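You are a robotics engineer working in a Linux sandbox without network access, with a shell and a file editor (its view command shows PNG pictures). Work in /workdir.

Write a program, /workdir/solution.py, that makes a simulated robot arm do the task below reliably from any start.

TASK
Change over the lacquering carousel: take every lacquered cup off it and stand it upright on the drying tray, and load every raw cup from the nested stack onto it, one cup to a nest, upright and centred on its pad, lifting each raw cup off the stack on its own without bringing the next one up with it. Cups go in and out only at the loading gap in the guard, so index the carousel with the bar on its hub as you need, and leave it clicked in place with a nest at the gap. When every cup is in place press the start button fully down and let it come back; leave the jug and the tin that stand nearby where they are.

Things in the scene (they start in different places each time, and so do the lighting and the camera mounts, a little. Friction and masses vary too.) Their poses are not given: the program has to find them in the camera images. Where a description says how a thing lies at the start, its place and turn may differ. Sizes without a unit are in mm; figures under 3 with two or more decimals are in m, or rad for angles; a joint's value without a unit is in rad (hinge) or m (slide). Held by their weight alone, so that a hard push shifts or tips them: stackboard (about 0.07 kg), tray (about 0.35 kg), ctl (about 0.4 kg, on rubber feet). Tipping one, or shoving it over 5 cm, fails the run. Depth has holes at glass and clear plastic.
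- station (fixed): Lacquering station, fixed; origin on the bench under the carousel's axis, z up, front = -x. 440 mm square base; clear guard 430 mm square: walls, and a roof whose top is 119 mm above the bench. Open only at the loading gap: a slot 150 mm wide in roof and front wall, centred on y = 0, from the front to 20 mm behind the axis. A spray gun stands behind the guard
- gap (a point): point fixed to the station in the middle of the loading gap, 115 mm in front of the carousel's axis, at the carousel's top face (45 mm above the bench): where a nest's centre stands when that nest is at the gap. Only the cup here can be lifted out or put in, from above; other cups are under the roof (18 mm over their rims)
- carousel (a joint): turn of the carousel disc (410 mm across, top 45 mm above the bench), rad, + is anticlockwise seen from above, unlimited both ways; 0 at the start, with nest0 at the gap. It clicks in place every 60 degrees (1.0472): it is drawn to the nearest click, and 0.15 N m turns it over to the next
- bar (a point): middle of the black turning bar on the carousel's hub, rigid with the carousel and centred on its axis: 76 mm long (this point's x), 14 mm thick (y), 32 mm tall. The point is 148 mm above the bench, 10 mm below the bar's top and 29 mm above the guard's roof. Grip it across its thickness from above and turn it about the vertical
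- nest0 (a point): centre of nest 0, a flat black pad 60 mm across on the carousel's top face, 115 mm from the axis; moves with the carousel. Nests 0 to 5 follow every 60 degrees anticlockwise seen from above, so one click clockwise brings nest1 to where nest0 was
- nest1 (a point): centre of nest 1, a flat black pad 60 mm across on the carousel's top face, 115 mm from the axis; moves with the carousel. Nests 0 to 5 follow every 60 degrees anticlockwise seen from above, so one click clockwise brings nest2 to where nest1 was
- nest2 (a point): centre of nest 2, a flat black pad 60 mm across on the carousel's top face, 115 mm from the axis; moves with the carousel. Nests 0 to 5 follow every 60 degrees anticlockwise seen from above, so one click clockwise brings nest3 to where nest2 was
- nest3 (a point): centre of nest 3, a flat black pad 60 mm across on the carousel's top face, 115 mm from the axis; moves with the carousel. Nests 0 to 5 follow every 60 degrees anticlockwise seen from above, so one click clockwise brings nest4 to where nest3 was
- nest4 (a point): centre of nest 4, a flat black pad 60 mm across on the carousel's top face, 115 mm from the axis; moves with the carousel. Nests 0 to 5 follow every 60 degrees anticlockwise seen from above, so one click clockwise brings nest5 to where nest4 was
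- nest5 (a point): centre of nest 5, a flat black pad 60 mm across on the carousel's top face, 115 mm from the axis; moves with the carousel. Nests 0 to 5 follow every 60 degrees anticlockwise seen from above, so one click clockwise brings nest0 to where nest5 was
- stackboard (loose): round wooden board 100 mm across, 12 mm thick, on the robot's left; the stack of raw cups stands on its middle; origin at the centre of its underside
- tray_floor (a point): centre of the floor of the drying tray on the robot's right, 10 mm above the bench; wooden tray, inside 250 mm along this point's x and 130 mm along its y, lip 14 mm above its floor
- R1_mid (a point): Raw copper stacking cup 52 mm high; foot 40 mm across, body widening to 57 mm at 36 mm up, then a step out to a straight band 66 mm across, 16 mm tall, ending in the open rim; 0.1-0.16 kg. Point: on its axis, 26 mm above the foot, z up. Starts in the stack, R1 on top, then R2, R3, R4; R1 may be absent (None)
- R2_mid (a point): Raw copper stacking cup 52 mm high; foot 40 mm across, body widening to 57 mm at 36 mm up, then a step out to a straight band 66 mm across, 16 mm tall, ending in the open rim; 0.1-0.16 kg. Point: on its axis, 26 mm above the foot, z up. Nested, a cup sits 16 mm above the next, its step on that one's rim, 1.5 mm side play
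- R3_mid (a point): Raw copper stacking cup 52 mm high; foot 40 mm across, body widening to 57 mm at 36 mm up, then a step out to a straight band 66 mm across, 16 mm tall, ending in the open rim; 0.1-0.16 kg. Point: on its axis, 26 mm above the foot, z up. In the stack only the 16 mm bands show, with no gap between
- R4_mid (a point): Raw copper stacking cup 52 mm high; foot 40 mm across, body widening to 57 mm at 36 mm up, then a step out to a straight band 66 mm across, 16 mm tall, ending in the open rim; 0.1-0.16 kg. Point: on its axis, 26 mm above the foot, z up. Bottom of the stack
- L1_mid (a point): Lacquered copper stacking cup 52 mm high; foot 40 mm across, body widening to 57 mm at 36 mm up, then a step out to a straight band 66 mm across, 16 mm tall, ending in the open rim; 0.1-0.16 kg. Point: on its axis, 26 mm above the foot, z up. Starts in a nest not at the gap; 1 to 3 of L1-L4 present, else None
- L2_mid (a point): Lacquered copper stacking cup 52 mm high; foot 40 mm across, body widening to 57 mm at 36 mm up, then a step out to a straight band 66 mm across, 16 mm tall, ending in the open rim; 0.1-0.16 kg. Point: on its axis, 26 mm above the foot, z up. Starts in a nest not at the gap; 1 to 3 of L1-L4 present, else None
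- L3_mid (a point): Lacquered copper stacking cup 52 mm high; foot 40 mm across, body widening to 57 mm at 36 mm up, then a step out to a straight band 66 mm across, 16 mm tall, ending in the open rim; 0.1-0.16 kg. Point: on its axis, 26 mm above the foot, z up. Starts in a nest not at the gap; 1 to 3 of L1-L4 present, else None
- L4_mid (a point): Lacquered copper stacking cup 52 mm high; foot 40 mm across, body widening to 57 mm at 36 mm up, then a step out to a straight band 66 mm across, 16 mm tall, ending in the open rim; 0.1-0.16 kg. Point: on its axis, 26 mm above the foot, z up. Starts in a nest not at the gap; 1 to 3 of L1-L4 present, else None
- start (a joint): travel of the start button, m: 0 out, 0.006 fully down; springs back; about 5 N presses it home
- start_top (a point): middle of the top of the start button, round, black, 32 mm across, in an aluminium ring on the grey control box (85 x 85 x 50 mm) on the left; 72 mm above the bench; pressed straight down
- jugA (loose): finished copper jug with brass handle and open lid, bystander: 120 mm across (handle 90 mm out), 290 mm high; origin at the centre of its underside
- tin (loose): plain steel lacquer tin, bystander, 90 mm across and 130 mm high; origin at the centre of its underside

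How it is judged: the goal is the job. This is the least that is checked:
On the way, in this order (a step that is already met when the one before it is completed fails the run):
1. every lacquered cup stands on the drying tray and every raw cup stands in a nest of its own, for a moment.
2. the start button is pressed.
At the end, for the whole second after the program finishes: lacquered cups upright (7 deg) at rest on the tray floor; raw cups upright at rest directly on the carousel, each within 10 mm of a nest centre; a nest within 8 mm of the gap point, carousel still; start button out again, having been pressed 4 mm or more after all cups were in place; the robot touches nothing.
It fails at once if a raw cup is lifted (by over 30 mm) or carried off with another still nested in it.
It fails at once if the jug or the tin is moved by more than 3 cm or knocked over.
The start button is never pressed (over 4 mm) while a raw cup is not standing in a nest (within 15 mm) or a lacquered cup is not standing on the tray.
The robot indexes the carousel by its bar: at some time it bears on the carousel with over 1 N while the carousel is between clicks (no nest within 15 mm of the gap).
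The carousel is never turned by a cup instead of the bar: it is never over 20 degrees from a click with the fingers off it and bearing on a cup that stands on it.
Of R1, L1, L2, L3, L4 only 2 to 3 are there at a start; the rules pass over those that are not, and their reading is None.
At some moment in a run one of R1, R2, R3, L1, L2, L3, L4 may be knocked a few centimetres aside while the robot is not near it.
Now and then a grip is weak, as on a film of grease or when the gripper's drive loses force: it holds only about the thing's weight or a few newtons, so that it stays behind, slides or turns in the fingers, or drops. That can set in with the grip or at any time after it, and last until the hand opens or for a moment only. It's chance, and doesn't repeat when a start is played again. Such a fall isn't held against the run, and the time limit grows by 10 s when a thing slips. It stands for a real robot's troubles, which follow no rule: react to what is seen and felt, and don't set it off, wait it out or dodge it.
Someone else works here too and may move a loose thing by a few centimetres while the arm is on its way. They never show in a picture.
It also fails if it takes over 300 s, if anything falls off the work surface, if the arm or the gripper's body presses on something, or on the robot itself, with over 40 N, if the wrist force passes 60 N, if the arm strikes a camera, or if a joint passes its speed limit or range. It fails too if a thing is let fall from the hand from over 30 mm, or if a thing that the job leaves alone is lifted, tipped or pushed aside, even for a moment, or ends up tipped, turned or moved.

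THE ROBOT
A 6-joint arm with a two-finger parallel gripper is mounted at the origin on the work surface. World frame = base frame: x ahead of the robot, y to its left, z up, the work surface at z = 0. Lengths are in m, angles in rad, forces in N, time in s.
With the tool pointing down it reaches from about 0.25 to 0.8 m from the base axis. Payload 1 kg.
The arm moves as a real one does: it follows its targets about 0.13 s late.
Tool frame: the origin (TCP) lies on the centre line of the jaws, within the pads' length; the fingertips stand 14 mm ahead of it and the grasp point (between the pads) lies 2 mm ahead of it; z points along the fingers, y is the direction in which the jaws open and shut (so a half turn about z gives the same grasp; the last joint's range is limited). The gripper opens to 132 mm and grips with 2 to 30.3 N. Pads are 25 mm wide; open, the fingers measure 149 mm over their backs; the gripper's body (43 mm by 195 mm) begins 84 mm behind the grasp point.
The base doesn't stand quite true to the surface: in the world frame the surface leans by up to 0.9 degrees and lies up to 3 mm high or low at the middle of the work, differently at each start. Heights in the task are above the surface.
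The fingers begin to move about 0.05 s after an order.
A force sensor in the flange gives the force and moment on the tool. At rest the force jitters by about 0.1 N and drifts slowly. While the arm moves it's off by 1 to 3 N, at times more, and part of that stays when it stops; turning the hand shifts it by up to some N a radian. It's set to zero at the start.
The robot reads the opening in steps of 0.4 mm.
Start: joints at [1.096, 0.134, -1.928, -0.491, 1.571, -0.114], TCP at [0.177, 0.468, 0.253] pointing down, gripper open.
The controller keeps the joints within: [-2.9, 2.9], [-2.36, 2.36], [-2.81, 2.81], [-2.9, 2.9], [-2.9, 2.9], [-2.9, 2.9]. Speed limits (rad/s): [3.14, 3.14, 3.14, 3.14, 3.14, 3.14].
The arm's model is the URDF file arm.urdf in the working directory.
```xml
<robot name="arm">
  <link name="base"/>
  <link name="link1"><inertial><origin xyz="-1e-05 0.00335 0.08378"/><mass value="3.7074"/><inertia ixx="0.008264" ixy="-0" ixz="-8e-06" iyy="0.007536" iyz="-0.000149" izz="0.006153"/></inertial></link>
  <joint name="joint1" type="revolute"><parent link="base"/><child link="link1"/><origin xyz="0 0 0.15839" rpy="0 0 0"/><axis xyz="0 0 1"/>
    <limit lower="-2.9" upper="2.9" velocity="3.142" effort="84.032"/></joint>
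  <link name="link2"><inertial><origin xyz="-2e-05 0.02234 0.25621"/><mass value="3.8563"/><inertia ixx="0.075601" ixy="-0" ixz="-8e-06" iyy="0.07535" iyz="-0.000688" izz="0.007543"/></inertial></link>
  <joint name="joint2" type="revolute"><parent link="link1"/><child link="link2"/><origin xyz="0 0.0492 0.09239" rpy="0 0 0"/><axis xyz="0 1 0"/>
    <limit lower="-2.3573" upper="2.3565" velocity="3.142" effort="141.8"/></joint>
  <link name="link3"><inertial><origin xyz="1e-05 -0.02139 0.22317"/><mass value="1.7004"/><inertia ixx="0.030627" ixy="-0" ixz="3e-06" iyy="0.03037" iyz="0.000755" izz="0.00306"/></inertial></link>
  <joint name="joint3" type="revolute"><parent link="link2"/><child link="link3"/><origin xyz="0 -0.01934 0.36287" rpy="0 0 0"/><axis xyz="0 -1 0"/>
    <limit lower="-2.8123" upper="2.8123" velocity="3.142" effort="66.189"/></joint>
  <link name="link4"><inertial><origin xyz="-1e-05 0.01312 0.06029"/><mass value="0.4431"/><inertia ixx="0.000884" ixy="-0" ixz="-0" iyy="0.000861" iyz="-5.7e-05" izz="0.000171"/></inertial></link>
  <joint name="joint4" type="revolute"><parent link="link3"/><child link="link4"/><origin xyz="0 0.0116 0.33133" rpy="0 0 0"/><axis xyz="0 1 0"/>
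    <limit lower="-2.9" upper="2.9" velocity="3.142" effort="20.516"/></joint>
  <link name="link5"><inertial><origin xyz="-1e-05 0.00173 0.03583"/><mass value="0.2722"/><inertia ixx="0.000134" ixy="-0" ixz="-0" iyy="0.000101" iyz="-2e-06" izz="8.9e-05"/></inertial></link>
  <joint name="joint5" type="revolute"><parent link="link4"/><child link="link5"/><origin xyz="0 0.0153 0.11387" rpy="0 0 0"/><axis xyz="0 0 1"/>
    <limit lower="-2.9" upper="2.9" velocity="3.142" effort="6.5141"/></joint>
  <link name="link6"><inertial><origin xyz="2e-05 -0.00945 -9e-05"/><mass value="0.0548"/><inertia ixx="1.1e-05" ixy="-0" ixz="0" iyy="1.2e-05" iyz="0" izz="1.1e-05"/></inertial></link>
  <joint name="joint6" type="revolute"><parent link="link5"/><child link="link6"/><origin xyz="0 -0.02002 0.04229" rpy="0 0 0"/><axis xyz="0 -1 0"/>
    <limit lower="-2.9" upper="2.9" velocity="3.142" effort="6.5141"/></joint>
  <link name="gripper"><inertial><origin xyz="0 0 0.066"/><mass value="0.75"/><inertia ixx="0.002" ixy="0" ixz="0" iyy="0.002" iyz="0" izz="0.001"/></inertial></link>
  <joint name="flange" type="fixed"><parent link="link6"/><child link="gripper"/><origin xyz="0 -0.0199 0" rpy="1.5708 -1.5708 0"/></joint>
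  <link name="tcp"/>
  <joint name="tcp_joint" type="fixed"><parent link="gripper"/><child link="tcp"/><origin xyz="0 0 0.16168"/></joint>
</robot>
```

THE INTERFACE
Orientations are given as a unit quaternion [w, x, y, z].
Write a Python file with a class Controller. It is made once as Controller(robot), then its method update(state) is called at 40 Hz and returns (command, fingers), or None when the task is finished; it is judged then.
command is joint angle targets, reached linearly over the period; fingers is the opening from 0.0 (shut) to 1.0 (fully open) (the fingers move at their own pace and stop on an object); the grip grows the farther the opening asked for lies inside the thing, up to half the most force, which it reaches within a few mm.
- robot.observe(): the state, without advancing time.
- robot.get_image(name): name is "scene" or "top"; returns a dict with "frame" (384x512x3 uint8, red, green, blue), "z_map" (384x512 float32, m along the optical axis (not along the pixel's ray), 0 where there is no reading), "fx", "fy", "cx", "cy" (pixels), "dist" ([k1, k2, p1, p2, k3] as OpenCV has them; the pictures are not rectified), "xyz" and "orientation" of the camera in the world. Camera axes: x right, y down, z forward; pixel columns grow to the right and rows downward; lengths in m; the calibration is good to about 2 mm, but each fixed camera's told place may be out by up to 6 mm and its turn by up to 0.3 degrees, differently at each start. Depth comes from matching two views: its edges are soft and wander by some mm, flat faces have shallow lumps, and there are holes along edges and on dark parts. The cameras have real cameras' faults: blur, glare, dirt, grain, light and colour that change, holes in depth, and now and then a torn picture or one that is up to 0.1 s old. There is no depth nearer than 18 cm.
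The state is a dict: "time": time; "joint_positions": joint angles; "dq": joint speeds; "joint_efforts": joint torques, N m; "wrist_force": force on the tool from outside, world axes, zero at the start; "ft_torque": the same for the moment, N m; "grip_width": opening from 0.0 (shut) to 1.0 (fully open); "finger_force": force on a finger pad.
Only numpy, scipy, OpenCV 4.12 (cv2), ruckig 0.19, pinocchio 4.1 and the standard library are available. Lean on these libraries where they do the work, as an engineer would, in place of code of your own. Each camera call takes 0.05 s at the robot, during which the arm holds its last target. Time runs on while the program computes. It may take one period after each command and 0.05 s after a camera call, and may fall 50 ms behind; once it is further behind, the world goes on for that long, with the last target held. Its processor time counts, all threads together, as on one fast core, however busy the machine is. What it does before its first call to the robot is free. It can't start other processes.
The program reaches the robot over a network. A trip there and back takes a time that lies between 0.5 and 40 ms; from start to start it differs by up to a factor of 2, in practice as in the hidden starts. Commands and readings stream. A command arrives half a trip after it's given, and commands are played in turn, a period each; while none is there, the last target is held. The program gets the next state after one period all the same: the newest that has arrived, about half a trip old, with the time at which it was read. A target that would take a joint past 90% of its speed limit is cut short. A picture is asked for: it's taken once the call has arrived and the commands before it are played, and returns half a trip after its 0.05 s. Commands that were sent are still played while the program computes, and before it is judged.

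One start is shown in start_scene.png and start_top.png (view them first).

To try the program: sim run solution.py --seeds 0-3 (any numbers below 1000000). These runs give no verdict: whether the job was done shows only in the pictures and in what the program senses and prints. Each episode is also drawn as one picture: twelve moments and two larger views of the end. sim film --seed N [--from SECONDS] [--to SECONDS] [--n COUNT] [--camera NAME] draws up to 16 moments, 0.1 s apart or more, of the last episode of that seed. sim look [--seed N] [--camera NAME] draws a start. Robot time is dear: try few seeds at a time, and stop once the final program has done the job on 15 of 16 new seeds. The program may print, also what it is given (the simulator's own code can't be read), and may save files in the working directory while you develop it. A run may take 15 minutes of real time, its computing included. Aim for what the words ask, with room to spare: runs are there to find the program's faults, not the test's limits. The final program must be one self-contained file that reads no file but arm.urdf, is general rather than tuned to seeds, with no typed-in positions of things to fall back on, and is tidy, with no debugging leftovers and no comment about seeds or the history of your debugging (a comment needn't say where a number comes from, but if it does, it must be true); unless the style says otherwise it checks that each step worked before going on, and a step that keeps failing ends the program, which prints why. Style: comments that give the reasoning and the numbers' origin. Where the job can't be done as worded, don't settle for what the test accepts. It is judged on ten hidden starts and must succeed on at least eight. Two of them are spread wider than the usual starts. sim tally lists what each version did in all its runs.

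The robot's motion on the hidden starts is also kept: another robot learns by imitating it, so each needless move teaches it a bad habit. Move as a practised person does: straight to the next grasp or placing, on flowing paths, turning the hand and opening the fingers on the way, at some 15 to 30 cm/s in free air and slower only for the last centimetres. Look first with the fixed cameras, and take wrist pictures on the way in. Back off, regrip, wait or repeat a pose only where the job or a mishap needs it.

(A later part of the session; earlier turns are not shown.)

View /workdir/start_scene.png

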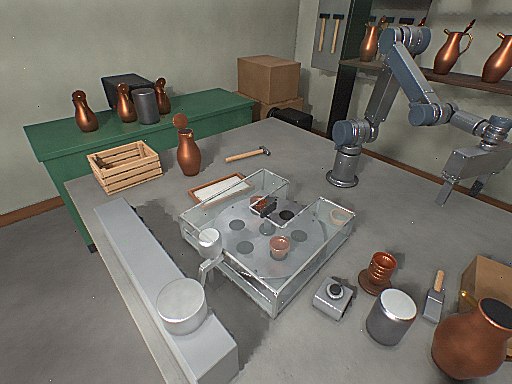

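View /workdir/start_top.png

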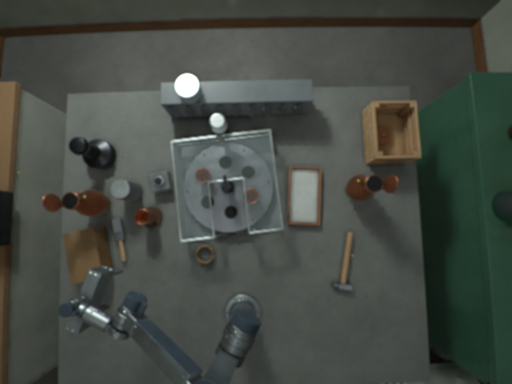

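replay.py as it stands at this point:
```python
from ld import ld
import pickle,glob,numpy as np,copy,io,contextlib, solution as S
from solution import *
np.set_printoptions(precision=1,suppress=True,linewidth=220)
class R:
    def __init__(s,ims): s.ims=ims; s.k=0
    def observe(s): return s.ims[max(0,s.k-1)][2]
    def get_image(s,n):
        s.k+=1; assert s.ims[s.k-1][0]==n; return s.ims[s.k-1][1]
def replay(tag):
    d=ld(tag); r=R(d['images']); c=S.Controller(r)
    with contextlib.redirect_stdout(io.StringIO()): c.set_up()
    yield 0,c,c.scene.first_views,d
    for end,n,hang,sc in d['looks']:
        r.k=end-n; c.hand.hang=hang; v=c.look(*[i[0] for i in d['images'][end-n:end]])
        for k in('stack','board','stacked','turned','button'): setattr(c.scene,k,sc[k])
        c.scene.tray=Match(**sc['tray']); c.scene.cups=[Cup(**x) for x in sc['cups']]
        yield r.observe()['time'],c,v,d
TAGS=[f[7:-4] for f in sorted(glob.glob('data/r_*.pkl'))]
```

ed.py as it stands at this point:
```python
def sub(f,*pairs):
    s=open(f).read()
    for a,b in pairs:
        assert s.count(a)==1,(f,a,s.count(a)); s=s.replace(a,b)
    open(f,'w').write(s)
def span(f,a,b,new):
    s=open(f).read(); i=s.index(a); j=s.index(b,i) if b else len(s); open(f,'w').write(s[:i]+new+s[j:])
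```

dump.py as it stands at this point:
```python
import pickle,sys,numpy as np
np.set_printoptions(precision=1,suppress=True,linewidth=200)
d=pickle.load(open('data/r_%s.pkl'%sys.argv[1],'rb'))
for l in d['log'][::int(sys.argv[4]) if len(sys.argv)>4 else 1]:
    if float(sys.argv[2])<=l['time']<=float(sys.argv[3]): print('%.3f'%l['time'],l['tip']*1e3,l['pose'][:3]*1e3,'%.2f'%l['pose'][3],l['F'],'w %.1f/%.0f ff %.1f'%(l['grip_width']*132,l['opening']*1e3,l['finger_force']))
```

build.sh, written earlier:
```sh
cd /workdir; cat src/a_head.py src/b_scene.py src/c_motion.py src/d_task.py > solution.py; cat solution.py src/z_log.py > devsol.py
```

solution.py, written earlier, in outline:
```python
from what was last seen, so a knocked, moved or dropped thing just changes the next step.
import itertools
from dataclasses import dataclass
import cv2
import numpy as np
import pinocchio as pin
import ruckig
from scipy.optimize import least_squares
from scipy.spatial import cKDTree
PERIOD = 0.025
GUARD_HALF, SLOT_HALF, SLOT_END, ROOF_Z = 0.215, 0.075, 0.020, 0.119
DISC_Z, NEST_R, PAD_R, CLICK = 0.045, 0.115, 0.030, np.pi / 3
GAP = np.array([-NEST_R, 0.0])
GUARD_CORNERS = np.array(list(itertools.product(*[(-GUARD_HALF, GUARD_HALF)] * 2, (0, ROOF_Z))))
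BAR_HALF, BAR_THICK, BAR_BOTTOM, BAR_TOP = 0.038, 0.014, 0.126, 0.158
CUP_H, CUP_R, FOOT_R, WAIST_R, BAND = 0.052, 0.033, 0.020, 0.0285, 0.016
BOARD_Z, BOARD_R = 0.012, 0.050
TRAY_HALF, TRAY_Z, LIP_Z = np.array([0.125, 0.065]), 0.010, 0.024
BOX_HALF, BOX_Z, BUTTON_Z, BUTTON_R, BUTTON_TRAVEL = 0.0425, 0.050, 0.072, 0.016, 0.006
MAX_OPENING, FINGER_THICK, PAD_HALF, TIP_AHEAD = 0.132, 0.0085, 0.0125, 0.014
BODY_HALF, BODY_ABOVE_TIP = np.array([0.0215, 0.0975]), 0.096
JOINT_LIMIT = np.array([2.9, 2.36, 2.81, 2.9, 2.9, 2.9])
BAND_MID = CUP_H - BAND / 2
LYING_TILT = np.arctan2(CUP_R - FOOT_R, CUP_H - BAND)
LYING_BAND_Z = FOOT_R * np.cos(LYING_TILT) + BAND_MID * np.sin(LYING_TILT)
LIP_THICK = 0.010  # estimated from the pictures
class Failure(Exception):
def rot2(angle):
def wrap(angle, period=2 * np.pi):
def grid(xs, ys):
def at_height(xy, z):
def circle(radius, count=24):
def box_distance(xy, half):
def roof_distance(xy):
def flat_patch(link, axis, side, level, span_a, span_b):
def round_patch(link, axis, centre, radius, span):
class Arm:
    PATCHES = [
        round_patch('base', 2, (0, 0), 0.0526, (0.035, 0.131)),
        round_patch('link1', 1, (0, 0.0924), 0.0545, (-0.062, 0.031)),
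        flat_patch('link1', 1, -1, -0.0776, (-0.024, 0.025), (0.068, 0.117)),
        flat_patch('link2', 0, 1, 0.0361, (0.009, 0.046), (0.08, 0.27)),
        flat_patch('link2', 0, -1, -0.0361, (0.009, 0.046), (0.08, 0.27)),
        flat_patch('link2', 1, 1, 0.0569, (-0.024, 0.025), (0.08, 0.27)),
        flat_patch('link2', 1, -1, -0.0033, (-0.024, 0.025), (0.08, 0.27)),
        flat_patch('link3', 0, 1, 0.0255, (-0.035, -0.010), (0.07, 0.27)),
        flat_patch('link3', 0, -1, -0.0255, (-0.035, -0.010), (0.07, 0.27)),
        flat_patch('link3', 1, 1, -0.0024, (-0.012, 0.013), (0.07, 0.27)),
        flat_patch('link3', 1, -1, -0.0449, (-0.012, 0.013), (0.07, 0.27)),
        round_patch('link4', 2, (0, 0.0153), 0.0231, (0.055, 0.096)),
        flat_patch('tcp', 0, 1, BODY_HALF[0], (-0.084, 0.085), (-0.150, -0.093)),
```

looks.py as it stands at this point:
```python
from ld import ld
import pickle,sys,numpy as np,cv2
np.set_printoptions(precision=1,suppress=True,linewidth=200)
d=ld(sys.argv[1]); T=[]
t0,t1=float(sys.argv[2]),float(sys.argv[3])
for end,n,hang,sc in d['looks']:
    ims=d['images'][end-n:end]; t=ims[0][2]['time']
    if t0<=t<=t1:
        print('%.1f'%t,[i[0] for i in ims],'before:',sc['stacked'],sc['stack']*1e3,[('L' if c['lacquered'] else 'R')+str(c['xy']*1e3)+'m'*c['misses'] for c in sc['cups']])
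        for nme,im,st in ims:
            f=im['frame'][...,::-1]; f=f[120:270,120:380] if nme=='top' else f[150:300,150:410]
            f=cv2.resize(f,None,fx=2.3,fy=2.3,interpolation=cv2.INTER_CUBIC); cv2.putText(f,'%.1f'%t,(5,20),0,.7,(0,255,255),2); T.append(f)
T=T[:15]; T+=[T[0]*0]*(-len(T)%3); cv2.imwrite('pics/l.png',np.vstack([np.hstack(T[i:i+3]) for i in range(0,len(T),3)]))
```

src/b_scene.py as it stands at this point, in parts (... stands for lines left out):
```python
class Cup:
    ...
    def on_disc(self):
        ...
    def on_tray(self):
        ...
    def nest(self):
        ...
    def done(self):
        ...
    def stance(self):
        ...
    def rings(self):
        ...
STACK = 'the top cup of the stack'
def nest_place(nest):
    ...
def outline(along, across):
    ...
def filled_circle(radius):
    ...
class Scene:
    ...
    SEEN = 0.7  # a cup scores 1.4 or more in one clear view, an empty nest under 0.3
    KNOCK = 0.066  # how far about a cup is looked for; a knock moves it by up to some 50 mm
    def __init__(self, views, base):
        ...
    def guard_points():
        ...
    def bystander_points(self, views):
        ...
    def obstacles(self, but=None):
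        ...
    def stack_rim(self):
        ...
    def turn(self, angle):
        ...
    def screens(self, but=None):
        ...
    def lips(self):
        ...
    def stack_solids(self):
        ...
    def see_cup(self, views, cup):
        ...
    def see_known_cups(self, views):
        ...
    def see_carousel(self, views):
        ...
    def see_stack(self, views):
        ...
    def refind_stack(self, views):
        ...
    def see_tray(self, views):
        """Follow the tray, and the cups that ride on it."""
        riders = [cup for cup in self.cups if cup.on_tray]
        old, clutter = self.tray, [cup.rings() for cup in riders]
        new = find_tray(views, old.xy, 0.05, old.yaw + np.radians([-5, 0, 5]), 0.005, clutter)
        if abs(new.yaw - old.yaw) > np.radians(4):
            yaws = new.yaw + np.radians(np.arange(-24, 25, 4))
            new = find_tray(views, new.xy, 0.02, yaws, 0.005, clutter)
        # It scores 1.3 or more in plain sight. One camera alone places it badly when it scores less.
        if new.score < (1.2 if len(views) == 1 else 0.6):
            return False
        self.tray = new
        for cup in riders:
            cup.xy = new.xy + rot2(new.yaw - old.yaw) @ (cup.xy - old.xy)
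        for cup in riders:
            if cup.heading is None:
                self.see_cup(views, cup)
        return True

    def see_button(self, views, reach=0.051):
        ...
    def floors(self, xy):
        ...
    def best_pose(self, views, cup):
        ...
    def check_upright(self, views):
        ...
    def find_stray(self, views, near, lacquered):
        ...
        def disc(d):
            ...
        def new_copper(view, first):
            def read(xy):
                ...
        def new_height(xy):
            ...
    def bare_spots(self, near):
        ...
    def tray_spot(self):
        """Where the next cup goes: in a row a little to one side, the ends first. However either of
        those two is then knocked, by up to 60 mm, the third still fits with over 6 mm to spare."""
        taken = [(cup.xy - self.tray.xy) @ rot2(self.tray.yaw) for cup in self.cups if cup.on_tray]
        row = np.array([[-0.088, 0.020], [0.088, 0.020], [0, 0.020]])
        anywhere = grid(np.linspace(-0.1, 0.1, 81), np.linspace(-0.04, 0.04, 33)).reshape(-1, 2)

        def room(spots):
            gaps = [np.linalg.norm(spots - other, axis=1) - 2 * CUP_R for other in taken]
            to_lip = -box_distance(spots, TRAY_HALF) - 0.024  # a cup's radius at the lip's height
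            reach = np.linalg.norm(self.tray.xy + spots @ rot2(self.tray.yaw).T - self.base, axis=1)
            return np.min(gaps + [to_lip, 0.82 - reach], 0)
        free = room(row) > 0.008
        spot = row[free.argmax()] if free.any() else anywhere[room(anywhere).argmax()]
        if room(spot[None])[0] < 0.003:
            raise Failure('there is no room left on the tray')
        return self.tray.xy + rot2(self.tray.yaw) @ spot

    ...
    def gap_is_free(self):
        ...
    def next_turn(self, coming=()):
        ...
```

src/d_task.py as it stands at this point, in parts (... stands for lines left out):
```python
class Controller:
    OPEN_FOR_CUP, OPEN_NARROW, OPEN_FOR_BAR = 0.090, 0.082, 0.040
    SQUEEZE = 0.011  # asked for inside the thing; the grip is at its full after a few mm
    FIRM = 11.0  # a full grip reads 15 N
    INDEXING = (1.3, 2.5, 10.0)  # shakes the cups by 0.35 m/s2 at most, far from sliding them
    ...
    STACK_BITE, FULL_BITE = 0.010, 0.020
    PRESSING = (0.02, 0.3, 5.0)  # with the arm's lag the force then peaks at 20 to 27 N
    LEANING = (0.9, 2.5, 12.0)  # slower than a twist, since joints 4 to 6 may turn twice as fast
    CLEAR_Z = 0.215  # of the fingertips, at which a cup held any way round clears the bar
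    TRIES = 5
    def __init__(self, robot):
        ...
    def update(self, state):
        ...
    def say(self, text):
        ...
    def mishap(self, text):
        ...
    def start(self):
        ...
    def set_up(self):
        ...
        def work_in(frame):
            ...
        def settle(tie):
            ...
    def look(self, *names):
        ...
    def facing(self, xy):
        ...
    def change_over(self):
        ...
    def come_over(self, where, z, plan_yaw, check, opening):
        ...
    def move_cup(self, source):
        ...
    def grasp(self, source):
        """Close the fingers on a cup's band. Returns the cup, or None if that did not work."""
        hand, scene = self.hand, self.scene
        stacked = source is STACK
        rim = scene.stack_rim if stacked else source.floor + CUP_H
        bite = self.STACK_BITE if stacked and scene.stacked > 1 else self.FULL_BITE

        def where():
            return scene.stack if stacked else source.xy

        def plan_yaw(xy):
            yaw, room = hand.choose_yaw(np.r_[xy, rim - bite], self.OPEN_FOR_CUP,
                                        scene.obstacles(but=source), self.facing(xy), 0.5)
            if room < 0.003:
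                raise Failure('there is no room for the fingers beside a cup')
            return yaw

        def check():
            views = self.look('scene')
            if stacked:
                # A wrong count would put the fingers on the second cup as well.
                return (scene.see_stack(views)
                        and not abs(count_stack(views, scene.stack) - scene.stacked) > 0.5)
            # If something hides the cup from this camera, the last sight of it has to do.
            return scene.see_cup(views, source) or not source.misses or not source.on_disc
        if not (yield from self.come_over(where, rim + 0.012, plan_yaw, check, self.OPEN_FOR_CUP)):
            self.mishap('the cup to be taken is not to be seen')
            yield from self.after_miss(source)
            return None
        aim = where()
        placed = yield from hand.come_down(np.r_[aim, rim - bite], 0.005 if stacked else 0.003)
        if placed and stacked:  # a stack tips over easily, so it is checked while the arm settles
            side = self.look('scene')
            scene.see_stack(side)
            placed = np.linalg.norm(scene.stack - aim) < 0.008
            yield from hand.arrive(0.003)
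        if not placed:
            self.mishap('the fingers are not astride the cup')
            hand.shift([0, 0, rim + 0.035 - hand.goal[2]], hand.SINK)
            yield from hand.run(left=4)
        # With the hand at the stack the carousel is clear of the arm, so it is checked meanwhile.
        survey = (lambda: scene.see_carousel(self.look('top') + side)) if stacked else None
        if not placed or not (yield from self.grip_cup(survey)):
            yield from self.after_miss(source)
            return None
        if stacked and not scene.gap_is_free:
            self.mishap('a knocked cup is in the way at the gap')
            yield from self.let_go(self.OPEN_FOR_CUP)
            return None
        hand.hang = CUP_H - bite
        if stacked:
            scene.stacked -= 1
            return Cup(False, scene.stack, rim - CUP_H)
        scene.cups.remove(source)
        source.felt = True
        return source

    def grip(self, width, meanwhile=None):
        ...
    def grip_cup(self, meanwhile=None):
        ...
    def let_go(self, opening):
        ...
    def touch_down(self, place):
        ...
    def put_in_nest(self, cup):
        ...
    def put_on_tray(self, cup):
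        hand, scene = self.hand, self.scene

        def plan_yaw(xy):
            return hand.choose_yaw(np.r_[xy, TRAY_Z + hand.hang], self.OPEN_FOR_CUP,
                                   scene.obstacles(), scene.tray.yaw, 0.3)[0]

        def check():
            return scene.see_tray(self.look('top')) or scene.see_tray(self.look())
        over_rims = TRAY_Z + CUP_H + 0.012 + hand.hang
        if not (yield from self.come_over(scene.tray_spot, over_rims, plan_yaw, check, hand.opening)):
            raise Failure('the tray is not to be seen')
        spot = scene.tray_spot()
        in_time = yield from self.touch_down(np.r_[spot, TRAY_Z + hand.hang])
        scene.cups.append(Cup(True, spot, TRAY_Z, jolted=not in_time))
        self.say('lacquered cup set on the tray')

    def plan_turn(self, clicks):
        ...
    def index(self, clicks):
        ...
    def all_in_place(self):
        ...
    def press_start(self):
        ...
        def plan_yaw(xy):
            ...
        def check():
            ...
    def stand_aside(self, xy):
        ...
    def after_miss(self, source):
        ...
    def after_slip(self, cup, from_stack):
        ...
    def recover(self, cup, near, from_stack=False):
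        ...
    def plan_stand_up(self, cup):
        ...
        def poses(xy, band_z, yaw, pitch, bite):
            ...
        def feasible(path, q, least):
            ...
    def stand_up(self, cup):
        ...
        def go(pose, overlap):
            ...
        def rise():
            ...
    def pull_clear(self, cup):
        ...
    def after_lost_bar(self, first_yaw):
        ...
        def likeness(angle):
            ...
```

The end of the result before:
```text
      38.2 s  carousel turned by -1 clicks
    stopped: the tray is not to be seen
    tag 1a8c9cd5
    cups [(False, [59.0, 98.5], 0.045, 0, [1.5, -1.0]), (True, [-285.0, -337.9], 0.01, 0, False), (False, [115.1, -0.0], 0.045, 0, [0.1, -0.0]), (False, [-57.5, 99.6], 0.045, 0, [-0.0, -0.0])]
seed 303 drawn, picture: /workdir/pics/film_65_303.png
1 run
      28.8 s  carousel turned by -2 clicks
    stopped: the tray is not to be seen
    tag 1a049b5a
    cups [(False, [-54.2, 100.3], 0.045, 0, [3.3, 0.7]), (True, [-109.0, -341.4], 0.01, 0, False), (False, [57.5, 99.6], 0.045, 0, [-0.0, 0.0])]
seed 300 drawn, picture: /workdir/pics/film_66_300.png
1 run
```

```bash
cd /workdir && export OMP_NUM_THREADS=1 OPENBLAS_NUM_THREADS=1; cat > tr.py <<'E'
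from replay import *
import sys
T=[]
for tag in ('1a8c9cd5','1a049b5a','1a9ece6f'):
    for t,c,v,d in replay(tag):
        s=c.scene; st=c.robot.observe(); tip=c.arm.tip(np.array(st['joint_positions']))
        if tip[1]<-.2:
            cl=[k.rings() for k in s.cups if k.on_tray]
            m=find_tray(v,s.tray.xy,.05,s.tray.yaw+np.radians([-5,0,5]),.005,cl)
            print(tag,'%.1f'%t,[w.name for w in v],'score %.2f sight %.2f'%(m.score,m.sight),(m.xy-s.tray.xy)*1e3,'%.1f'%np.degrees(m.yaw-s.tray.yaw))
            if len(v)==2 and len(T)<12:
              for w in v:
                u,vv=w.camera.project(at_height(s.tray.xy,.02))[0].astype(int); f=w.colour[...,::-1].copy(); f[np.isfinite(w.arm_depth)]//=2
                T.append(cv2.resize(f[vv-50:vv+50,u-50:u+50],None,fx=4,fy=4,interpolation=cv2.INTER_CUBIC))
T+=[T[0]*0]*(-len(T)%4); cv2.imwrite('pics/l.png',np.vstack([np.hstack(T[i:i+4]) for i in range(0,len(T),4)]))
E
python3 tr.py
```

View /workdir/pics/l.png

```text
1a8c9cd5 15.2 ['top'] score 2.85 sight 0.74 [-0.5  0.5] -0.2
1a8c9cd5 42.6 ['top'] score 0.29 sight 0.21 [4.7 0.2] 5.0
1a8c9cd5 42.8 ['top', 'scene'] score 0.44 sight 0.74 [3.2 0.5] 1.5
1a8c9cd5 43.2 ['top'] score 0.31 sight 0.19 [ 5.6 -0.6] 5.0
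1a8c9cd5 43.4 ['top', 'scene'] score 0.46 sight 0.72 [3.1 0.8] 2.0
1a049b5a 14.9 ['top'] score 2.46 sight 0.70 [-12.7  -6. ] -0.7
1a049b5a 15.6 ['top'] score 2.87 sight 0.70 [ 0.  -0.1] -0.1
1a049b5a 33.3 ['top'] score 0.12 sight 0.13 [3.5 4.8] 0.5
1a049b5a 33.4 ['top', 'scene'] score 0.43 sight 0.72 [1.6 3.1] -0.0
1a049b5a 33.8 ['top'] score 0.12 sight 0.14 [5.5 4.6] 0.1
1a049b5a 33.9 ['top', 'scene'] score 0.41 sight 0.72 [1.9 3. ] 0.1
1a9ece6f 14.8 ['top'] score 2.21 sight 0.70 [-10.3  19. ] -0.5
1a9ece6f 15.6 ['top'] score 2.55 sight 0.71 [-0.5 -0.5] -0.3
1a9ece6f 34.2 ['top'] score 0.10 sight 0.11 [ 9.5 -2.9] 5.0
1a9ece6f 34.3 ['top', 'scene'] score 0.62 sight 0.73 [-0.5 -1. ] 0.2
1a9ece6f 52.1 ['top'] score 2.30 sight 0.46 [0.3 0.5] 0.4
```

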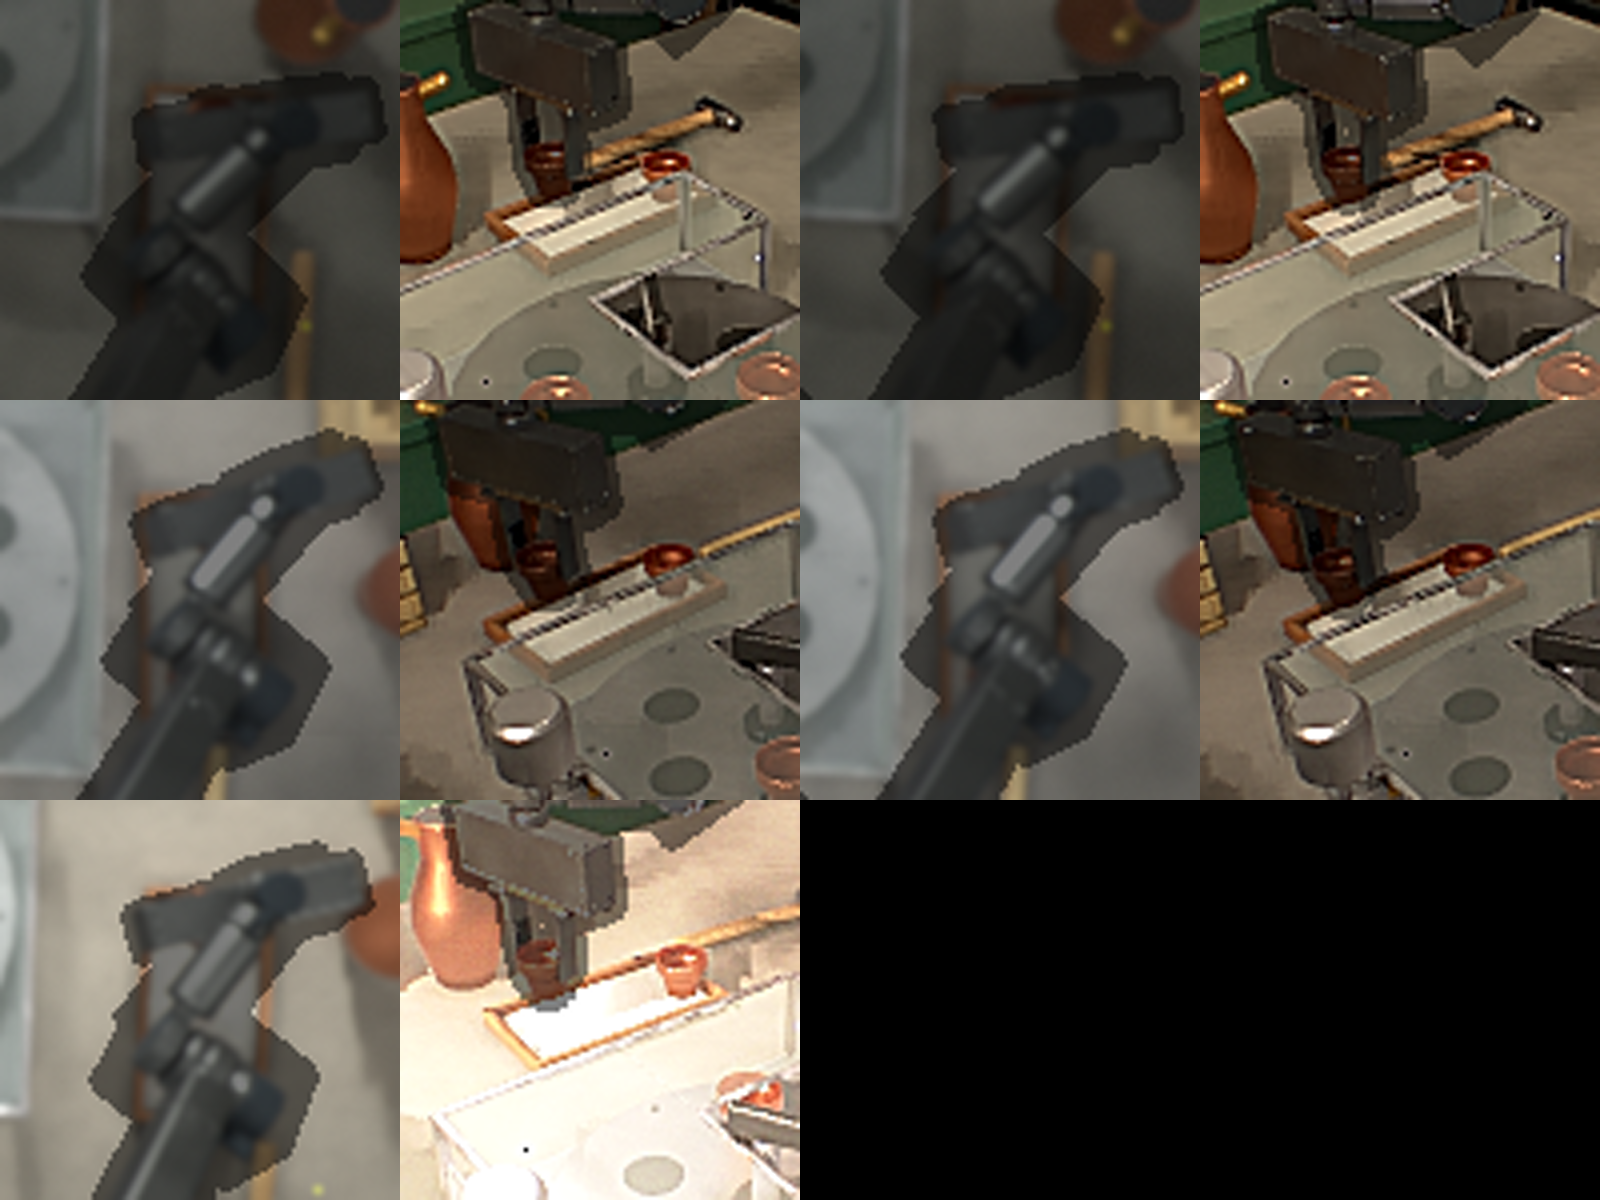

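```bash
cd /workdir && export OMP_NUM_THREADS=1 OPENBLAS_NUM_THREADS=1; python3 - <<'E'
from ed import *
sub('src/b_scene.py',
('''"""Where the next cup goes: in a row a little to one side, the ends first. However either of
        those two is then knocked, by up to 60 mm, the third still fits with over 6 mm to spare."""''',
'''"""Where the next cup goes: in a zigzag at 80 mm from the near end. The far end, over which
        the arm hides the tray from above, is kept for when a knocked cup is in the way."""'''),
("row = np.array([[-0.088, 0.020], [0.088, 0.020], [0, 0.020]])","zigzag = np.array([[-0.088, 0.028], [-0.031, -0.028], [0.026, 0.028]])"),
("""        free = room(row) > 0.008
        spot = row[free.argmax()] if free.any() else anywhere[room(anywhere).argmax()]
""","""        free = room(zigzag) > 0.008
        # Otherwise the nearest place with 12 mm to spare, or else the one with the most.
        spot = (zigzag[free.argmax()] if free.any()
                else anywhere[(np.minimum(room(anywhere), 0.012) - 0.005 * anywhere[:, 0]).argmax()])
"""),
("""        if new.score < (1.2 if len(views) == 1 else 0.6):
            return False
        self.tray = new
""","""        if new.score < (1.2 if len(views) == 1 else 0.6):
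            # From the side alone it scores about 0.4: enough only to tell that it has not moved.
            if len(views) == 1 or new.score < 0.3 or np.linalg.norm(new.xy - old.xy) > 0.006:
                return False
            new = old
        self.tray = new
"""))
sub('src/d_task.py',
("""        # With the hand at the stack the carousel is clear of the arm, so it is checked meanwhile.
        survey = (lambda: scene.see_carousel(self.look('top') + side)) if stacked else None
        if not placed""","""
        def survey():  # while the fingers close, the place the cup is going to is clear of the arm
            if stacked:
                scene.see_carousel(self.look('top') + side)
            elif source.lacquered:
                scene.see_tray(self.look('top'))
        if not placed"""),
("""            raise Failure('the tray is not to be seen')
        spot""","""            self.mishap('the tray is hidden by the arm')
            yield from self.stand_aside(scene.tray.xy)
            if not scene.see_tray(self.look()):
                raise Failure('the tray is not to be seen')
            yield from self.come_over(scene.tray_spot, over_rims, plan_yaw, lambda: True, hand.opening)
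        spot"""))
E
sh build.sh; python3 - <<'E'
from solution import *
s=Scene.__new__(Scene); s.tray=Match(np.zeros(2),0.,1,1); s.base=np.array([-.5,.4]); W=[];X=[]
for when in (1,2):
  for who in range(when):
    for r in (.015,.03,.04,.05,.06):
      for d in circle(r,36):
        s.cups=[]; 
        for k in range(3):
            if k==when:
                c=s.cups[who]; c.xy=np.clip(c.xy+d,-TRAY_HALF+.024,TRAY_HALF-.024)
            p=s.tray_spot(); W.append(min([np.linalg.norm(p-c.xy)-.066 for c in s.cups]+[-box_distance(p,TRAY_HALF)-.024])); X.append(p[0])
            s.cups.append(Cup(True,p,TRAY_Z))
print(min(W),np.percentile(X,[80,90,95,100]))
E
sim run devsol.py --seeds 300-303 | grep -v 'set in a nest\|turned by'
```

```text
0.00809453421137081 [0.026  0.026  0.0725 0.09  ]
seed 300: ran (61.68 s, 1.09 s of it while the program computed)
  peaks (forces smoothed over 0.04 s; joint_speed as a share of its limit): {'wrist_N': 25.76, 'joint_speed': 0.43}; upsets: ['tray was moved 15 mm at 14.6 s']
  printed:
       0.4 s  4 raw cups, 2 lacquered
      14.9 s  the thing under the hand has moved
      16.9 s  lacquered cup set on the tray
      31.7 s  a cup slipped out of the fingers
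      37.5 s  lacquered cup set on the tray
      60.1 s  start button pressed
      60.1 s  finished
    tag 1a049b5a
    cups [(False, [59.0, 97.1], 0.045, 0, [1.5, -2.5]), (True, [-109.4, -333.8], 0.01, 0, False), (False, [114.5, -1.7], 0.045, 0, [-0.5, -1.7]), (True, [-49.1, -388.9], 0.01, 0, False), (False, [-56.6, 99.9], 0.045, 0, [0.9, 0.3]), (False, [-114.9, 0.2], 0.045, 0, [0.1, 0.2])]
seed 301: ran (52.53 s, 1.21 s of it while the program computed)
  peaks (forces smoothed over 0.04 s; joint_speed as a share of its limit): {'wrist_N': 28.71, 'joint_speed': 0.69}; upsets: ['tray was moved 23 mm at 14.0 s']
  printed:
       0.3 s  4 raw cups, 1 lacquered
      14.5 s  the thing under the hand has moved
      16.6 s  lacquered cup set on the tray
      21.4 s  a cup slipped out of the fingers
      51.0 s  start button pressed
      51.0 s  finished
    tag 19eca3a6
    cups [(False, [112.6, -2.1], 0.045, 0, [-2.4, -2.1]), (True, [-110.0, -296.0], 0.01, 0, False), (False, [54.3, 99.9], 0.045, 0, [-3.2, 0.3]), (False, [-62.6, 99.2], 0.045, 0, [-5.1, -0.4]), (False, [-120.4, -1.0], 0.045, 0, [-5.4, -1.0])]
seed 302: ran (60.24 s, 1.07 s of it while the program computed)
  peaks (forces smoothed over 0.04 s; joint_speed as a share of its limit): {'wrist_N': 23.41, 'joint_speed': 0.42}; upsets: ['tray was moved 35 mm at 14.4 s']
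  printed:
       0.4 s  3 raw cups, 3 lacquered
      15.1 s  the thing under the hand has moved
      17.2 s  lacquered cup set on the tray
      34.4 s  lacquered cup set on the tray
      52.3 s  lacquered cup set on the tray
      58.5 s  start button pressed
      58.5 s  finished
    tag 1909f6d3
    cups [(False, [58.9, 97.4], 0.045, 0, [1.4, -2.2]), (True, [-218.2, -357.8], 0.01, 0, False), (False, [114.2, -1.4], 0.045, 0, [-0.8, -1.4]), (True, [-158.0, -411.5], 0.01, 0, False), (False, [57.8, -99.5], 0.045, 0, [0.3, 0.1]), (True, [-104.8, -349.4], 0.01, 0, False)]
seed 303: ran (57.37 s, 1.24 s of it while the program computed)
  peaks (forces smoothed over 0.04 s; joint_speed as a share of its limit): {'wrist_N': 29.24, 'joint_speed': 0.41}
  printed:
       0.3 s  4 raw cups, 2 lacquered
      15.8 s  lacquered cup set on the tray
      43.5 s  lacquered cup set on the tray
      55.8 s  start button pressed
      55.8 s  finished
    tag 1a8c9cd5
    cups [(False, [60.0, 97.7], 0.045, 0, [2.5, -1.9]), (True, [-284.4, -327.2], 0.01, 0, False), (False, [109.4, -3.6], 0.045, 0, [-5.6, -3.6]), (False, [-55.4, 102.2], 0.045, 0, [2.1, 2.6]), (True, [-228.5, -387.7], 0.01, 0, False), (False, [-113.4, 2.3], 0.045, 0, [1.6, 2.3])]
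seed 300 drawn, picture: /workdir/pics/film_70_300.png
seed 301 drawn, picture: /workdir/pics/film_70_301.png
seed 302 drawn, picture: /workdir/pics/film_70_302.png
seed 303 drawn, picture: /workdir/pics/film_70_303.png
4 run
```

```bash
cd /workdir && export OMP_NUM_THREADS=1 OPENBLAS_NUM_THREADS=1; python3 dump.py 1a049b5a 31.0 31.8 2; python3 dump.py 19eca3a6 20.7 21.5 2; cat > off.py <<'E'
from replay import *
import sys
for tag in sys.argv[1:]:
    print('==',tag); ev=None
    for t,c,v,d in replay(tag):
        s=c.scene; st=c.robot.observe(); tip=c.arm.tip(np.array(st['joint_positions']))
        if t==0:
            L=d['log']
            for i in range(1,len(L)):
                if (L[i]['hang'] is None)!=(L[i-1]['hang'] is None) and L[i]['tip'][1]>-.2: print('   %.1f'%L[i]['time'],'grip' if L[i]['hang'] else 'release',L[i]['tip']*1e3,'yaw %.2f'%L[i]['pose'][3])
        if len(v)==1 and v[0].name=='scene' and s.stacked and np.linalg.norm(tip[:2]-s.stack)<.03:
            m=spot_cup(v,s.stack,BOARD_Z,.02,[],s.stacked,board_rings(s.board,BOARD_R+.008)); f=fit_cup(v[0].cloud(s.stack,.1,.125),s.stack,BOARD_Z,s.stacked,.02)
            print('%.1f stack n%d'%(t,s.stacked),s.stack*1e3,'outline',m.xy*1e3,'depth',f[0]*1e3,len(f[1]),'tipz %.0f'%(tip[2]*1e3))
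    for k in s.cups:
        if k.on_disc: print(k.nest,[(w.name,(lambda m:((m.xy-nest_place(k.nest))*1e3,round(m.score,1)))(spot_cup([w],k.xy,DISC_Z,.012,s.screens(k)))) for w in v])
E
python3 off.py 19eca3a6 1a8c9cd5
```

```text
31.083 [-115.1    1.5   77. ] [-114.9    1.5   77. ] -1.83 [-0.6  1.1  0.2] w 78.5/55 ff 0.0
31.133 [-114.9    1.5   77. ] [-114.9    1.5   77. ] -1.83 [-0.5  1.4  0.3] w 67.4/55 ff 0.0
31.183 [-114.9    1.5   77. ] [-114.9    1.5   77.1] -1.83 [-0.4  1.1 -0.4] w 64.6/55 ff 15.2
31.233 [-114.9    1.5   77. ] [-114.9    1.5   77.8] -1.83 [-0.6  1.  -0.6] w 64.6/55 ff 15.2
31.283 [-114.9    1.5   77. ] [-114.9    1.5   79.7] -1.83 [-0.5  1.2 -0.3] w 64.6/55 ff 15.2
31.333 [-114.9    1.5   77. ] [-114.9    1.5   83.4] -1.83 [-0.3  1.  -0.7] w 64.6/55 ff 15.1
31.383 [-115.1    1.5   77. ] [-114.9    1.5   89. ] -1.83 [0.7 1.3 0.2] w 65.0/55 ff 10.1
31.433 [-116.4    1.9   77.5] [-114.9    1.4   96.5] -1.83 [ 0.2  1.6 -1.7] w 65.0/55 ff 9.6
31.483 [-117.8    2.3   80. ] [-114.8    0.9  105.4] -1.83 [ 0.9  1.6 -1.5] w 63.1/55 ff 10.3
31.533 [-119.     2.7   84.7] [-114.6   -0.4  115.1] -1.84 [-0.4  2.2 -1.1] w 62.7/55 ff 9.5
31.583 [-119.5    2.6   91.5] [-114.1   -3.1  125. ] -1.85 [-0.5  2.2 -1.8] w 62.7/55 ff 9.5
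31.633 [-119.2    1.9  100.1] [-113.4   -7.4  134.9] -1.86 [-0.6  2.   0.1] w 59.1/55 ff 0.0
31.683 [-118.3    0.3  109.9] [-112.4  -13.2  144.2] -1.89 [-0.9  2.1 -0.3] w 56.3/90 ff 0.0
31.733 [-117.3   -2.4  120. ] [-111.4  -19.6  151.7] -1.91 [-0.6  2.  -0.3] w 56.7/90 ff 0.0
31.783 [-116.2   -6.5  130. ] [-110.3  -26.2  156.9] -1.93 [-1.   2.4  0.2] w 63.9/90 ff 0.0
20.742 [-169.9  339.    86.2] [-169.8  339.1   86. ] -2.09 [2.9 0.7 0.2] w 90.0/55 ff 0.0
20.850 [-169.7  339.1   86.2] [-169.8  339.1   86. ] -2.09 [3.  0.3 0.4] w 80.1/55 ff 0.0
20.900 [-169.7  339.1   86.2] [-169.8  339.1   86. ] -2.09 [2.9 0.8 0.1] w 69.4/55 ff 0.0
20.950 [-169.8  339.3   86.2] [-169.8  339.1   86.1] -2.09 [2.2 0.3 0.7] w 64.2/55 ff 15.2
21.000 [-169.8  339.3   86.2] [-169.8  339.1   86.8] -2.09 [2.6 0.6 0.5] w 64.2/55 ff 15.1
21.050 [-169.8  339.3   86.2] [-169.8  339.1   88.8] -2.09 [2.4 0.6 0.7] w 64.2/55 ff 15.1
21.100 [-169.8  339.3   86.2] [-169.8  339.1   92.5] -2.09 [2.4 0.4 0.5] w 64.2/55 ff 15.1
21.150 [-169.9  339.2   86.2] [-169.8  339.1   98.2] -2.09 [3.8 0.7 0.7] w 62.7/55 ff 12.1
21.200 [-171.2  338.6   86.3] [-169.8  339.1  105.8] -2.09 [ 2.7  0.7 -0.8] w 62.7/55 ff 11.5
21.250 [-172.7  337.9   88.4] [-169.8  339.   114.8] -2.09 [ 4.   0.6 -2.2] w 62.7/55 ff 11.5
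21.300 [-173.8  337.4   93.1] [-169.7  338.5  124.6] -2.09 [ 3.5  0.2 -1.6] w 62.7/55 ff 11.4
21.350 [-173.9  337.4  100.3] [-169.5  337.1  134.5] -2.09 [ 3.3  0.3 -1.1] w 58.3/90 ff 0.0
21.400 [-173.7  337.6  109.2] [-169.2  334.8  143.4] -2.09 [ 2.8  0.8 -0.6] w 56.3/90 ff 0.0
21.450 [-173.4  337.8  119.1] [-168.6  331.5  150.9] -2.08 [ 2.4  1.  -0.4] w 59.9/90 ff 0.0
21.500 [-173.2  337.6  129.1] [-168.   327.8  156.6] -2.08 [ 3.1  1.5 -0.2] w 69.0/90 ff 0.0
== 19eca3a6
   3.7 grip [-169.1  339.6  102.2] yaw 0.67
   6.5 release [-115.2   -0.1   87.9] yaw 0.50
   12.6 grip [-115.5    0.9   77. ] yaw -2.01
   20.9 grip [-169.7  339.2   86.2] yaw -2.09
   21.4 release [-173.9  337.4  100.3] yaw -2.09
   23.6 grip [-169.8  338.9   86.2] yaw -2.15
   26.3 release [-116.2   -1.8   87.9] yaw -1.54
   33.4 grip [-169.9  339.4   70.2] yaw -2.09
   36.4 release [-118.5   -2.    87.9] yaw 0.52
   43.6 grip [-170.8  338.3   44.3] yaw -0.00
   46.2 release [-120.1   -0.4   77.9] yaw -0.00
2.6 stack n4 [-169.7  340.1] outline [-169.9  339.7] depth [-168.6  339.4] 457 tipz 147
3.4 stack n4 [-169.3  339.5] outline [-170.9  339.3] depth [-167.9  338.9] 441 tipz 104
19.9 stack n3 [-169.4  339.1] outline [-170.9  339.4] depth [-168.7  339. ] 370 tipz 124
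20.6 stack n3 [-169.8  339.1] outline [-170.   340.1] depth [-167.9  337.7] 304 tipz 88
21.9 stack n2 [-169.   338.9] outline [-190.   335.5] depth [-162.   341.7] 264 tipz 162
22.5 stack n3 [-169.   338.9] outline [-171.7  339. ] depth [-168.   338.6] 365 tipz 130
23.2 stack n3 [-169.9  338.8] outline [-171.7  340.1] depth [-168.6  339.4] 320 tipz 88
32.4 stack n2 [-170.2  339.7] outline [-170.5  340.1] depth [-169.1  338.3] 274 tipz 115
33.1 stack n2 [-169.9  339.2] outline [-169.6  342.3] depth [-167.8  335.5] 225 tipz 72
42.4 stack n1 [-167.9  341.4] outline [-172.2  338.3] depth [-169.2  337.4] 215 tipz 99
43.2 stack n1 [-170.8  337.9] outline [-173.1  338.2] depth [-168.   335.7] 215 tipz 46
3 [('top', (array([-1.3, -1.3]), np.float64(2.5))), ('scene', (array([-3.2, -2.7]), np.float64(2.7)))]
4 [('top', (array([-3.4,  1.4]), np.float64(2.5))), ('scene', (array([-3.1, -0.9]), np.float64(2.3)))]
5 [('top', (array([-4.9,  0.6]), np.float64(2.1))), ('scene', (array([-5.2, -1.2]), np.float64(2.4)))]
0 [('top', (array([-5.6, -0.9]), np.float64(2.1))), ('scene', (array([-5.4, -0.9]), np.float64(2.0)))]
== 1a8c9cd5
   3.5 grip [-212.2  335.3  102.2] yaw 0.92
   6.3 release [-115.2   -0.2   87.9] yaw 0.48
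   12.4 grip [-114.9   -0.1   77.1] yaw 1.05
   20.1 grip [-211.8  335.7   86.3] yaw 0.26
   22.9 release [-113.4   -1.1   88. ] yaw 0.52
   30.9 grip [-210.7  334.3   70.4] yaw -0.09
   33.7 release [-114.4    1.3   87.9] yaw -0.52
   39.9 grip [-114.9    0.5   77.1] yaw -2.09
   48.0 grip [-214.   332.7   44.3] yaw -2.01
   50.7 release [-112.9    1.6   77.9] yaw -2.01
2.4 stack n4 [-212.1  336.4] outline [-212.   335.6] depth [-212.5  334.9] 420 tipz 147
3.2 stack n4 [-212.3  335.2] outline [-213.8  334.8] depth [-211.4  335.1] 405 tipz 104
19.1 stack n3 [-212.6  335. ] outline [-211.8  335.5] depth [-212.2  335.2] 354 tipz 124
19.8 stack n3 [-212.   335.4] outline [-211.4  334.6] depth [-211.7  335.3] 358 tipz 88
29.9 stack n2 [-211.6  335. ] outline [-211.1  334.3] depth [-210.3  333.5] 285 tipz 114
30.6 stack n2 [-210.7  333.9] outline [-211.7  333.3] depth [-211.2  333.3] 279 tipz 72
46.9 stack n1 [-211.5  333.3] outline [-215.1  332.3] depth [-213.3  332.9] 226 tipz 95
47.7 stack n1 [-214.2  332.6] outline [-223.8  344.3] depth [-212.9  334.5] 180 tipz 47
4 [('top', (array([ 2.6, -1.8]), np.float64(3.1))), ('scene', (array([ 2.4, -2. ]), np.float64(2.7)))]
3 [('top', (array([-5.4, -3.2]), np.float64(2.7))), ('scene', (array([-5.9, -4. ]), np.float64(2.7)))]
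5 [('top', (array([2.2, 3.3]), np.float64(2.9))), ('scene', (array([2.1, 1.2]), np.float64(2.1)))]
0 [('top', (array([1.5, 2.9]), np.float64(2.2))), ('scene', (array([0.8, 1.2]), np.float64(1.9)))]
```

```bash
cd /workdir && export OMP_NUM_THREADS=1 OPENBLAS_NUM_THREADS=1; python3 - <<'E'
import pickle,glob,numpy as np
np.set_printoptions(precision=1,suppress=True,linewidth=200)
for f in sorted(glob.glob('data/r_*.pkl')):
    d=pickle.load(open(f,'rb')); L=d['log']
    on=np.array([l['finger_force']>11 and l['grip_width']*132<16 and l['grip_width']*132>8 for l in L]); A=[];B=[];ends=[];F=[]
    for i in range(1,len(L)):
        if on[i]:
            y=L[i]['pose'][3]; A.append([-np.sin(y),np.cos(y)]); B.append(np.dot(A[-1],L[i]['tip'][:2])*1e3); F.append(np.linalg.norm(L[i]['F']))
        if on[i-1] and not on[i]: ends.append((L[i-1]['tip'][:2]*1e3).round(1).tolist()+[round(B[-1],1)])
    ev=''
    if not any('DROP' in t for _,t in d['texts']):
        t0=None;last=False
        for l in L:
            if l['hang'] is None: t0=None; last=False; continue
            t0=t0 or l['time']; w=l['finger_force']<13.5
            if w and not last: ev+=' weak@%.2f(%.1f)'%(l['time']-t0,l['finger_force'])
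            if last and not w: ev+='..%.2f'%(l['time']-t0)
            last=w
    if len(A)>20:
        h,res=np.linalg.lstsq(np.array(A),np.array(B),rcond=None)[:2]; print(f[7:15],'hub',h,'rms %.1f'%np.sqrt(res[0]/len(B)),ends,ev)
E
```

```text
188dc5d6 hub [-0.4 -0.5] rms 0.1 [[0.1, -0.5, np.float64(-0.4)], [-0.1, -1.2, np.float64(-0.7)], [0.3, -1.4, np.float64(-0.9)], [-0.1, 0.3, np.float64(0.2)], [-0.9, 0.3, np.float64(0.6)]]  weak@0.08(0.3) weak@0.07(0.2) weak@0.00(12.1)..0.02 weak@1.60(11.0)..1.62
189a23c3 hub [ 1. -2.] rms 0.1 [[0.7, -2.7, np.float64(-1.9)], [0.8, -1.5, np.float64(-0.1)], [1.2, -1.7, np.float64(1.9)]]  weak@0.17(6.4)..0.72
18f58c67 hub [-0.1  0.3] rms 0.0 [[0.1, 0.7, np.float64(0.3)], [-0.5, 0.8, np.float64(-0.0)], [-0.4, 0.3, np.float64(0.3)]] 
1909f6d3 hub [ 0.5 -0.1] rms 0.1 [[0.4, -0.3, np.float64(-0.5)], [0.7, -0.3, np.float64(-0.4)], [0.9, 0.5, np.float64(-0.5)]] 
190e99c3 hub [0.3 0.4] rms 0.1 [[0.3, 0.4, np.float64(-0.1)], [0.5, 0.2, np.float64(-0.5)], [0.9, 1.4, np.float64(-0.1)]]  weak@0.00(11.8)..0.02
191c9ea2 hub [-0.5 -0.3] rms 0.1 [[-0.1, 0.4, np.float64(0.3)], [-1.0, 0.4, np.float64(0.7)], [-0.7, -0.6, np.float64(0.3)]] 
192d240a hub [-1.3 -2. ] rms 0.2 [[-0.7, -3.2, np.float64(-2.2)], [-2.5, -3.5, np.float64(-0.4)], [-2.5, -0.1, np.float64(-2.2)]]  weak@0.20(8.5) weak@1.35(11.8)..1.43
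193d052d hub [-0.  -1.8] rms 0.0 [[0.0, -1.8, np.float64(-0.9)], [0.0, -1.8, np.float64(-0.9)], [-0.1, -1.9, np.float64(0.9)]] 
193eb29d hub [ 1.6 -0.6] rms 0.1 [[0.9, -2.3, np.float64(-1.9)]] 
1959b39c hub [ 0.8 -1. ] rms 0.1 [[0.5, -0.3, np.float64(0.3)], [0.7, -1.4, np.float64(-1.3)], [1.2, -1.5, np.float64(-0.3)]] 
195cf698 hub [ 0.6 -0.8] rms 0.0 [[0.4, -1.2, np.float64(-0.9)], [0.8, -1.1, np.float64(-0.1)], [1.1, -0.8, np.float64(-0.8)]] 
1992124e hub [ 0.5 -1.9] rms 0.1 [[0.4, -2.1, np.float64(-1.4)], [0.6, -2.0, np.float64(0.5)], [-0.2, -1.9, np.float64(-1.9)], [0.7, -1.5, np.float64(1.4)]]  weak@0.95(13.2)..1.00 weak@0.00(13.1)..0.03 weak@0.65(13.5)..0.68
1995a174 hub [0.6 0.8] rms 0.0 [[0.5, 0.5, np.float64(-0.2)], [0.7, 1.0, np.float64(0.1)]] 
19b18e73 hub [-0.3  0.5] rms 0.1 [[0.0, -0.4, np.float64(-0.1)], [-0.7, -0.1, np.float64(-0.6)], [-0.2, 0.4, np.float64(0.4)]]  weak@3.19(12.7)..3.22 weak@0.70(11.9)..0.73
19e22474 hub [-0.4 -0.1] rms 0.1 [[-0.1, 0.5, np.float64(0.4)], [-0.8, 0.6, np.float64(0.4)]] 
19e54ce1 hub [ 1.2 -1.9] rms 0.1 [[0.5, -2.5, np.float64(-2.0)], [0.9, -1.5, np.float64(-0.0)], [0.7, -1.9, np.float64(-1.9)], [1.2, -2.0, np.float64(-2.0)]]  weak@0.08(0.3) weak@0.07(0.1)
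19eca3a6 hub [-1.8 -0.4] rms 0.2 [[-1.1, -2.2, np.float64(-2.0)], [-3.4, -2.4, np.float64(-1.7)], [-4.8, -0.3, np.float64(-0.3)]]  weak@0.20(13.4)
19f4212a hub [-0.4 -0.6] rms 0.1 [[-0.2, -1.1, np.float64(-0.7)], [-1.1, -1.5, np.float64(-0.2)], [-1.0, 0.3, np.float64(-0.7)]] 
19f730a9 hub [-0.3 -1.5] rms 0.0 [[-0.2, -1.8, np.float64(-1.1)], [-0.6, -1.9, np.float64(0.4)], [-0.6, -1.1, np.float64(-1.1)]] 
1a0396d3 hub [-0.1 -0.2] rms 0.0 [[-0.0, -0.4, np.float64(-0.2)], [-0.4, -0.6, np.float64(-0.1)]] 
1a049b5a hub [0.2 0. ] rms 0.0 [[0.3, 0.1, np.float64(-0.2)], [0.2, -0.0, np.float64(0.1)], [-0.1, -0.4, np.float64(0.1)]]  weak@0.20(11.2)
1a8c9cd5 hub [ 1.6 -0.1] rms 0.2 [[0.9, -1.2, np.float64(-1.4)], [0.9, 1.4, np.float64(1.5)], [2.3, 1.1, np.float64(1.5)]] 
1a9ece6f hub [-0.2 -1.3] rms 0.1 [[-0.0, -0.9, np.float64(-0.4)], [0.1, -2.0, np.float64(-1.0)], [-0.8, -2.2, np.float64(0.4)]] 
1aedc501 hub [-0.5  1.1] rms 0.1 [[-0.2, 0.3, np.float64(-0.0)], [-1.2, 0.1, np.float64(-1.1)]] 
1afef3fa hub [ 1.5 -0. ] rms 0.1 [[0.9, 1.0, np.float64(1.3)], [1.9, 0.6, np.float64(1.4)], [1.9, -0.8, np.float64(1.3)]] 
1b565bfd hub [-1.  -0.2] rms 0.2 [[-0.3, 1.0, np.float64(0.8)], [-0.3, -1.6, np.float64(-1.0)], [-2.0, -1.8, np.float64(-0.8)], [0.4, -0.2, np.float64(-0.2)]] 
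1b8801d4 hub [-0.2 -1.7] rms 0.1 [[0.1, -2.3, np.float64(-1.1)], [-0.7, -2.4, np.float64(0.6)], [-0.7, -1.7, np.float64(-1.7)], [-0.1, -1.9, np.float64(1.0)], [0.3, -1.7, np.float64(-1.7)]]  weak@0.00(11.9)..0.02
1b9a48fe hub [ 0.4 -0.9] rms 0.0 [[0.2, -0.5, np.float64(-0.0)], [0.4, -0.9, np.float64(-0.8)]] 
1ba60065 hub [ 0.3 -0.3] rms 0.0 [[0.3, -0.3, np.float64(0.4)]]
```

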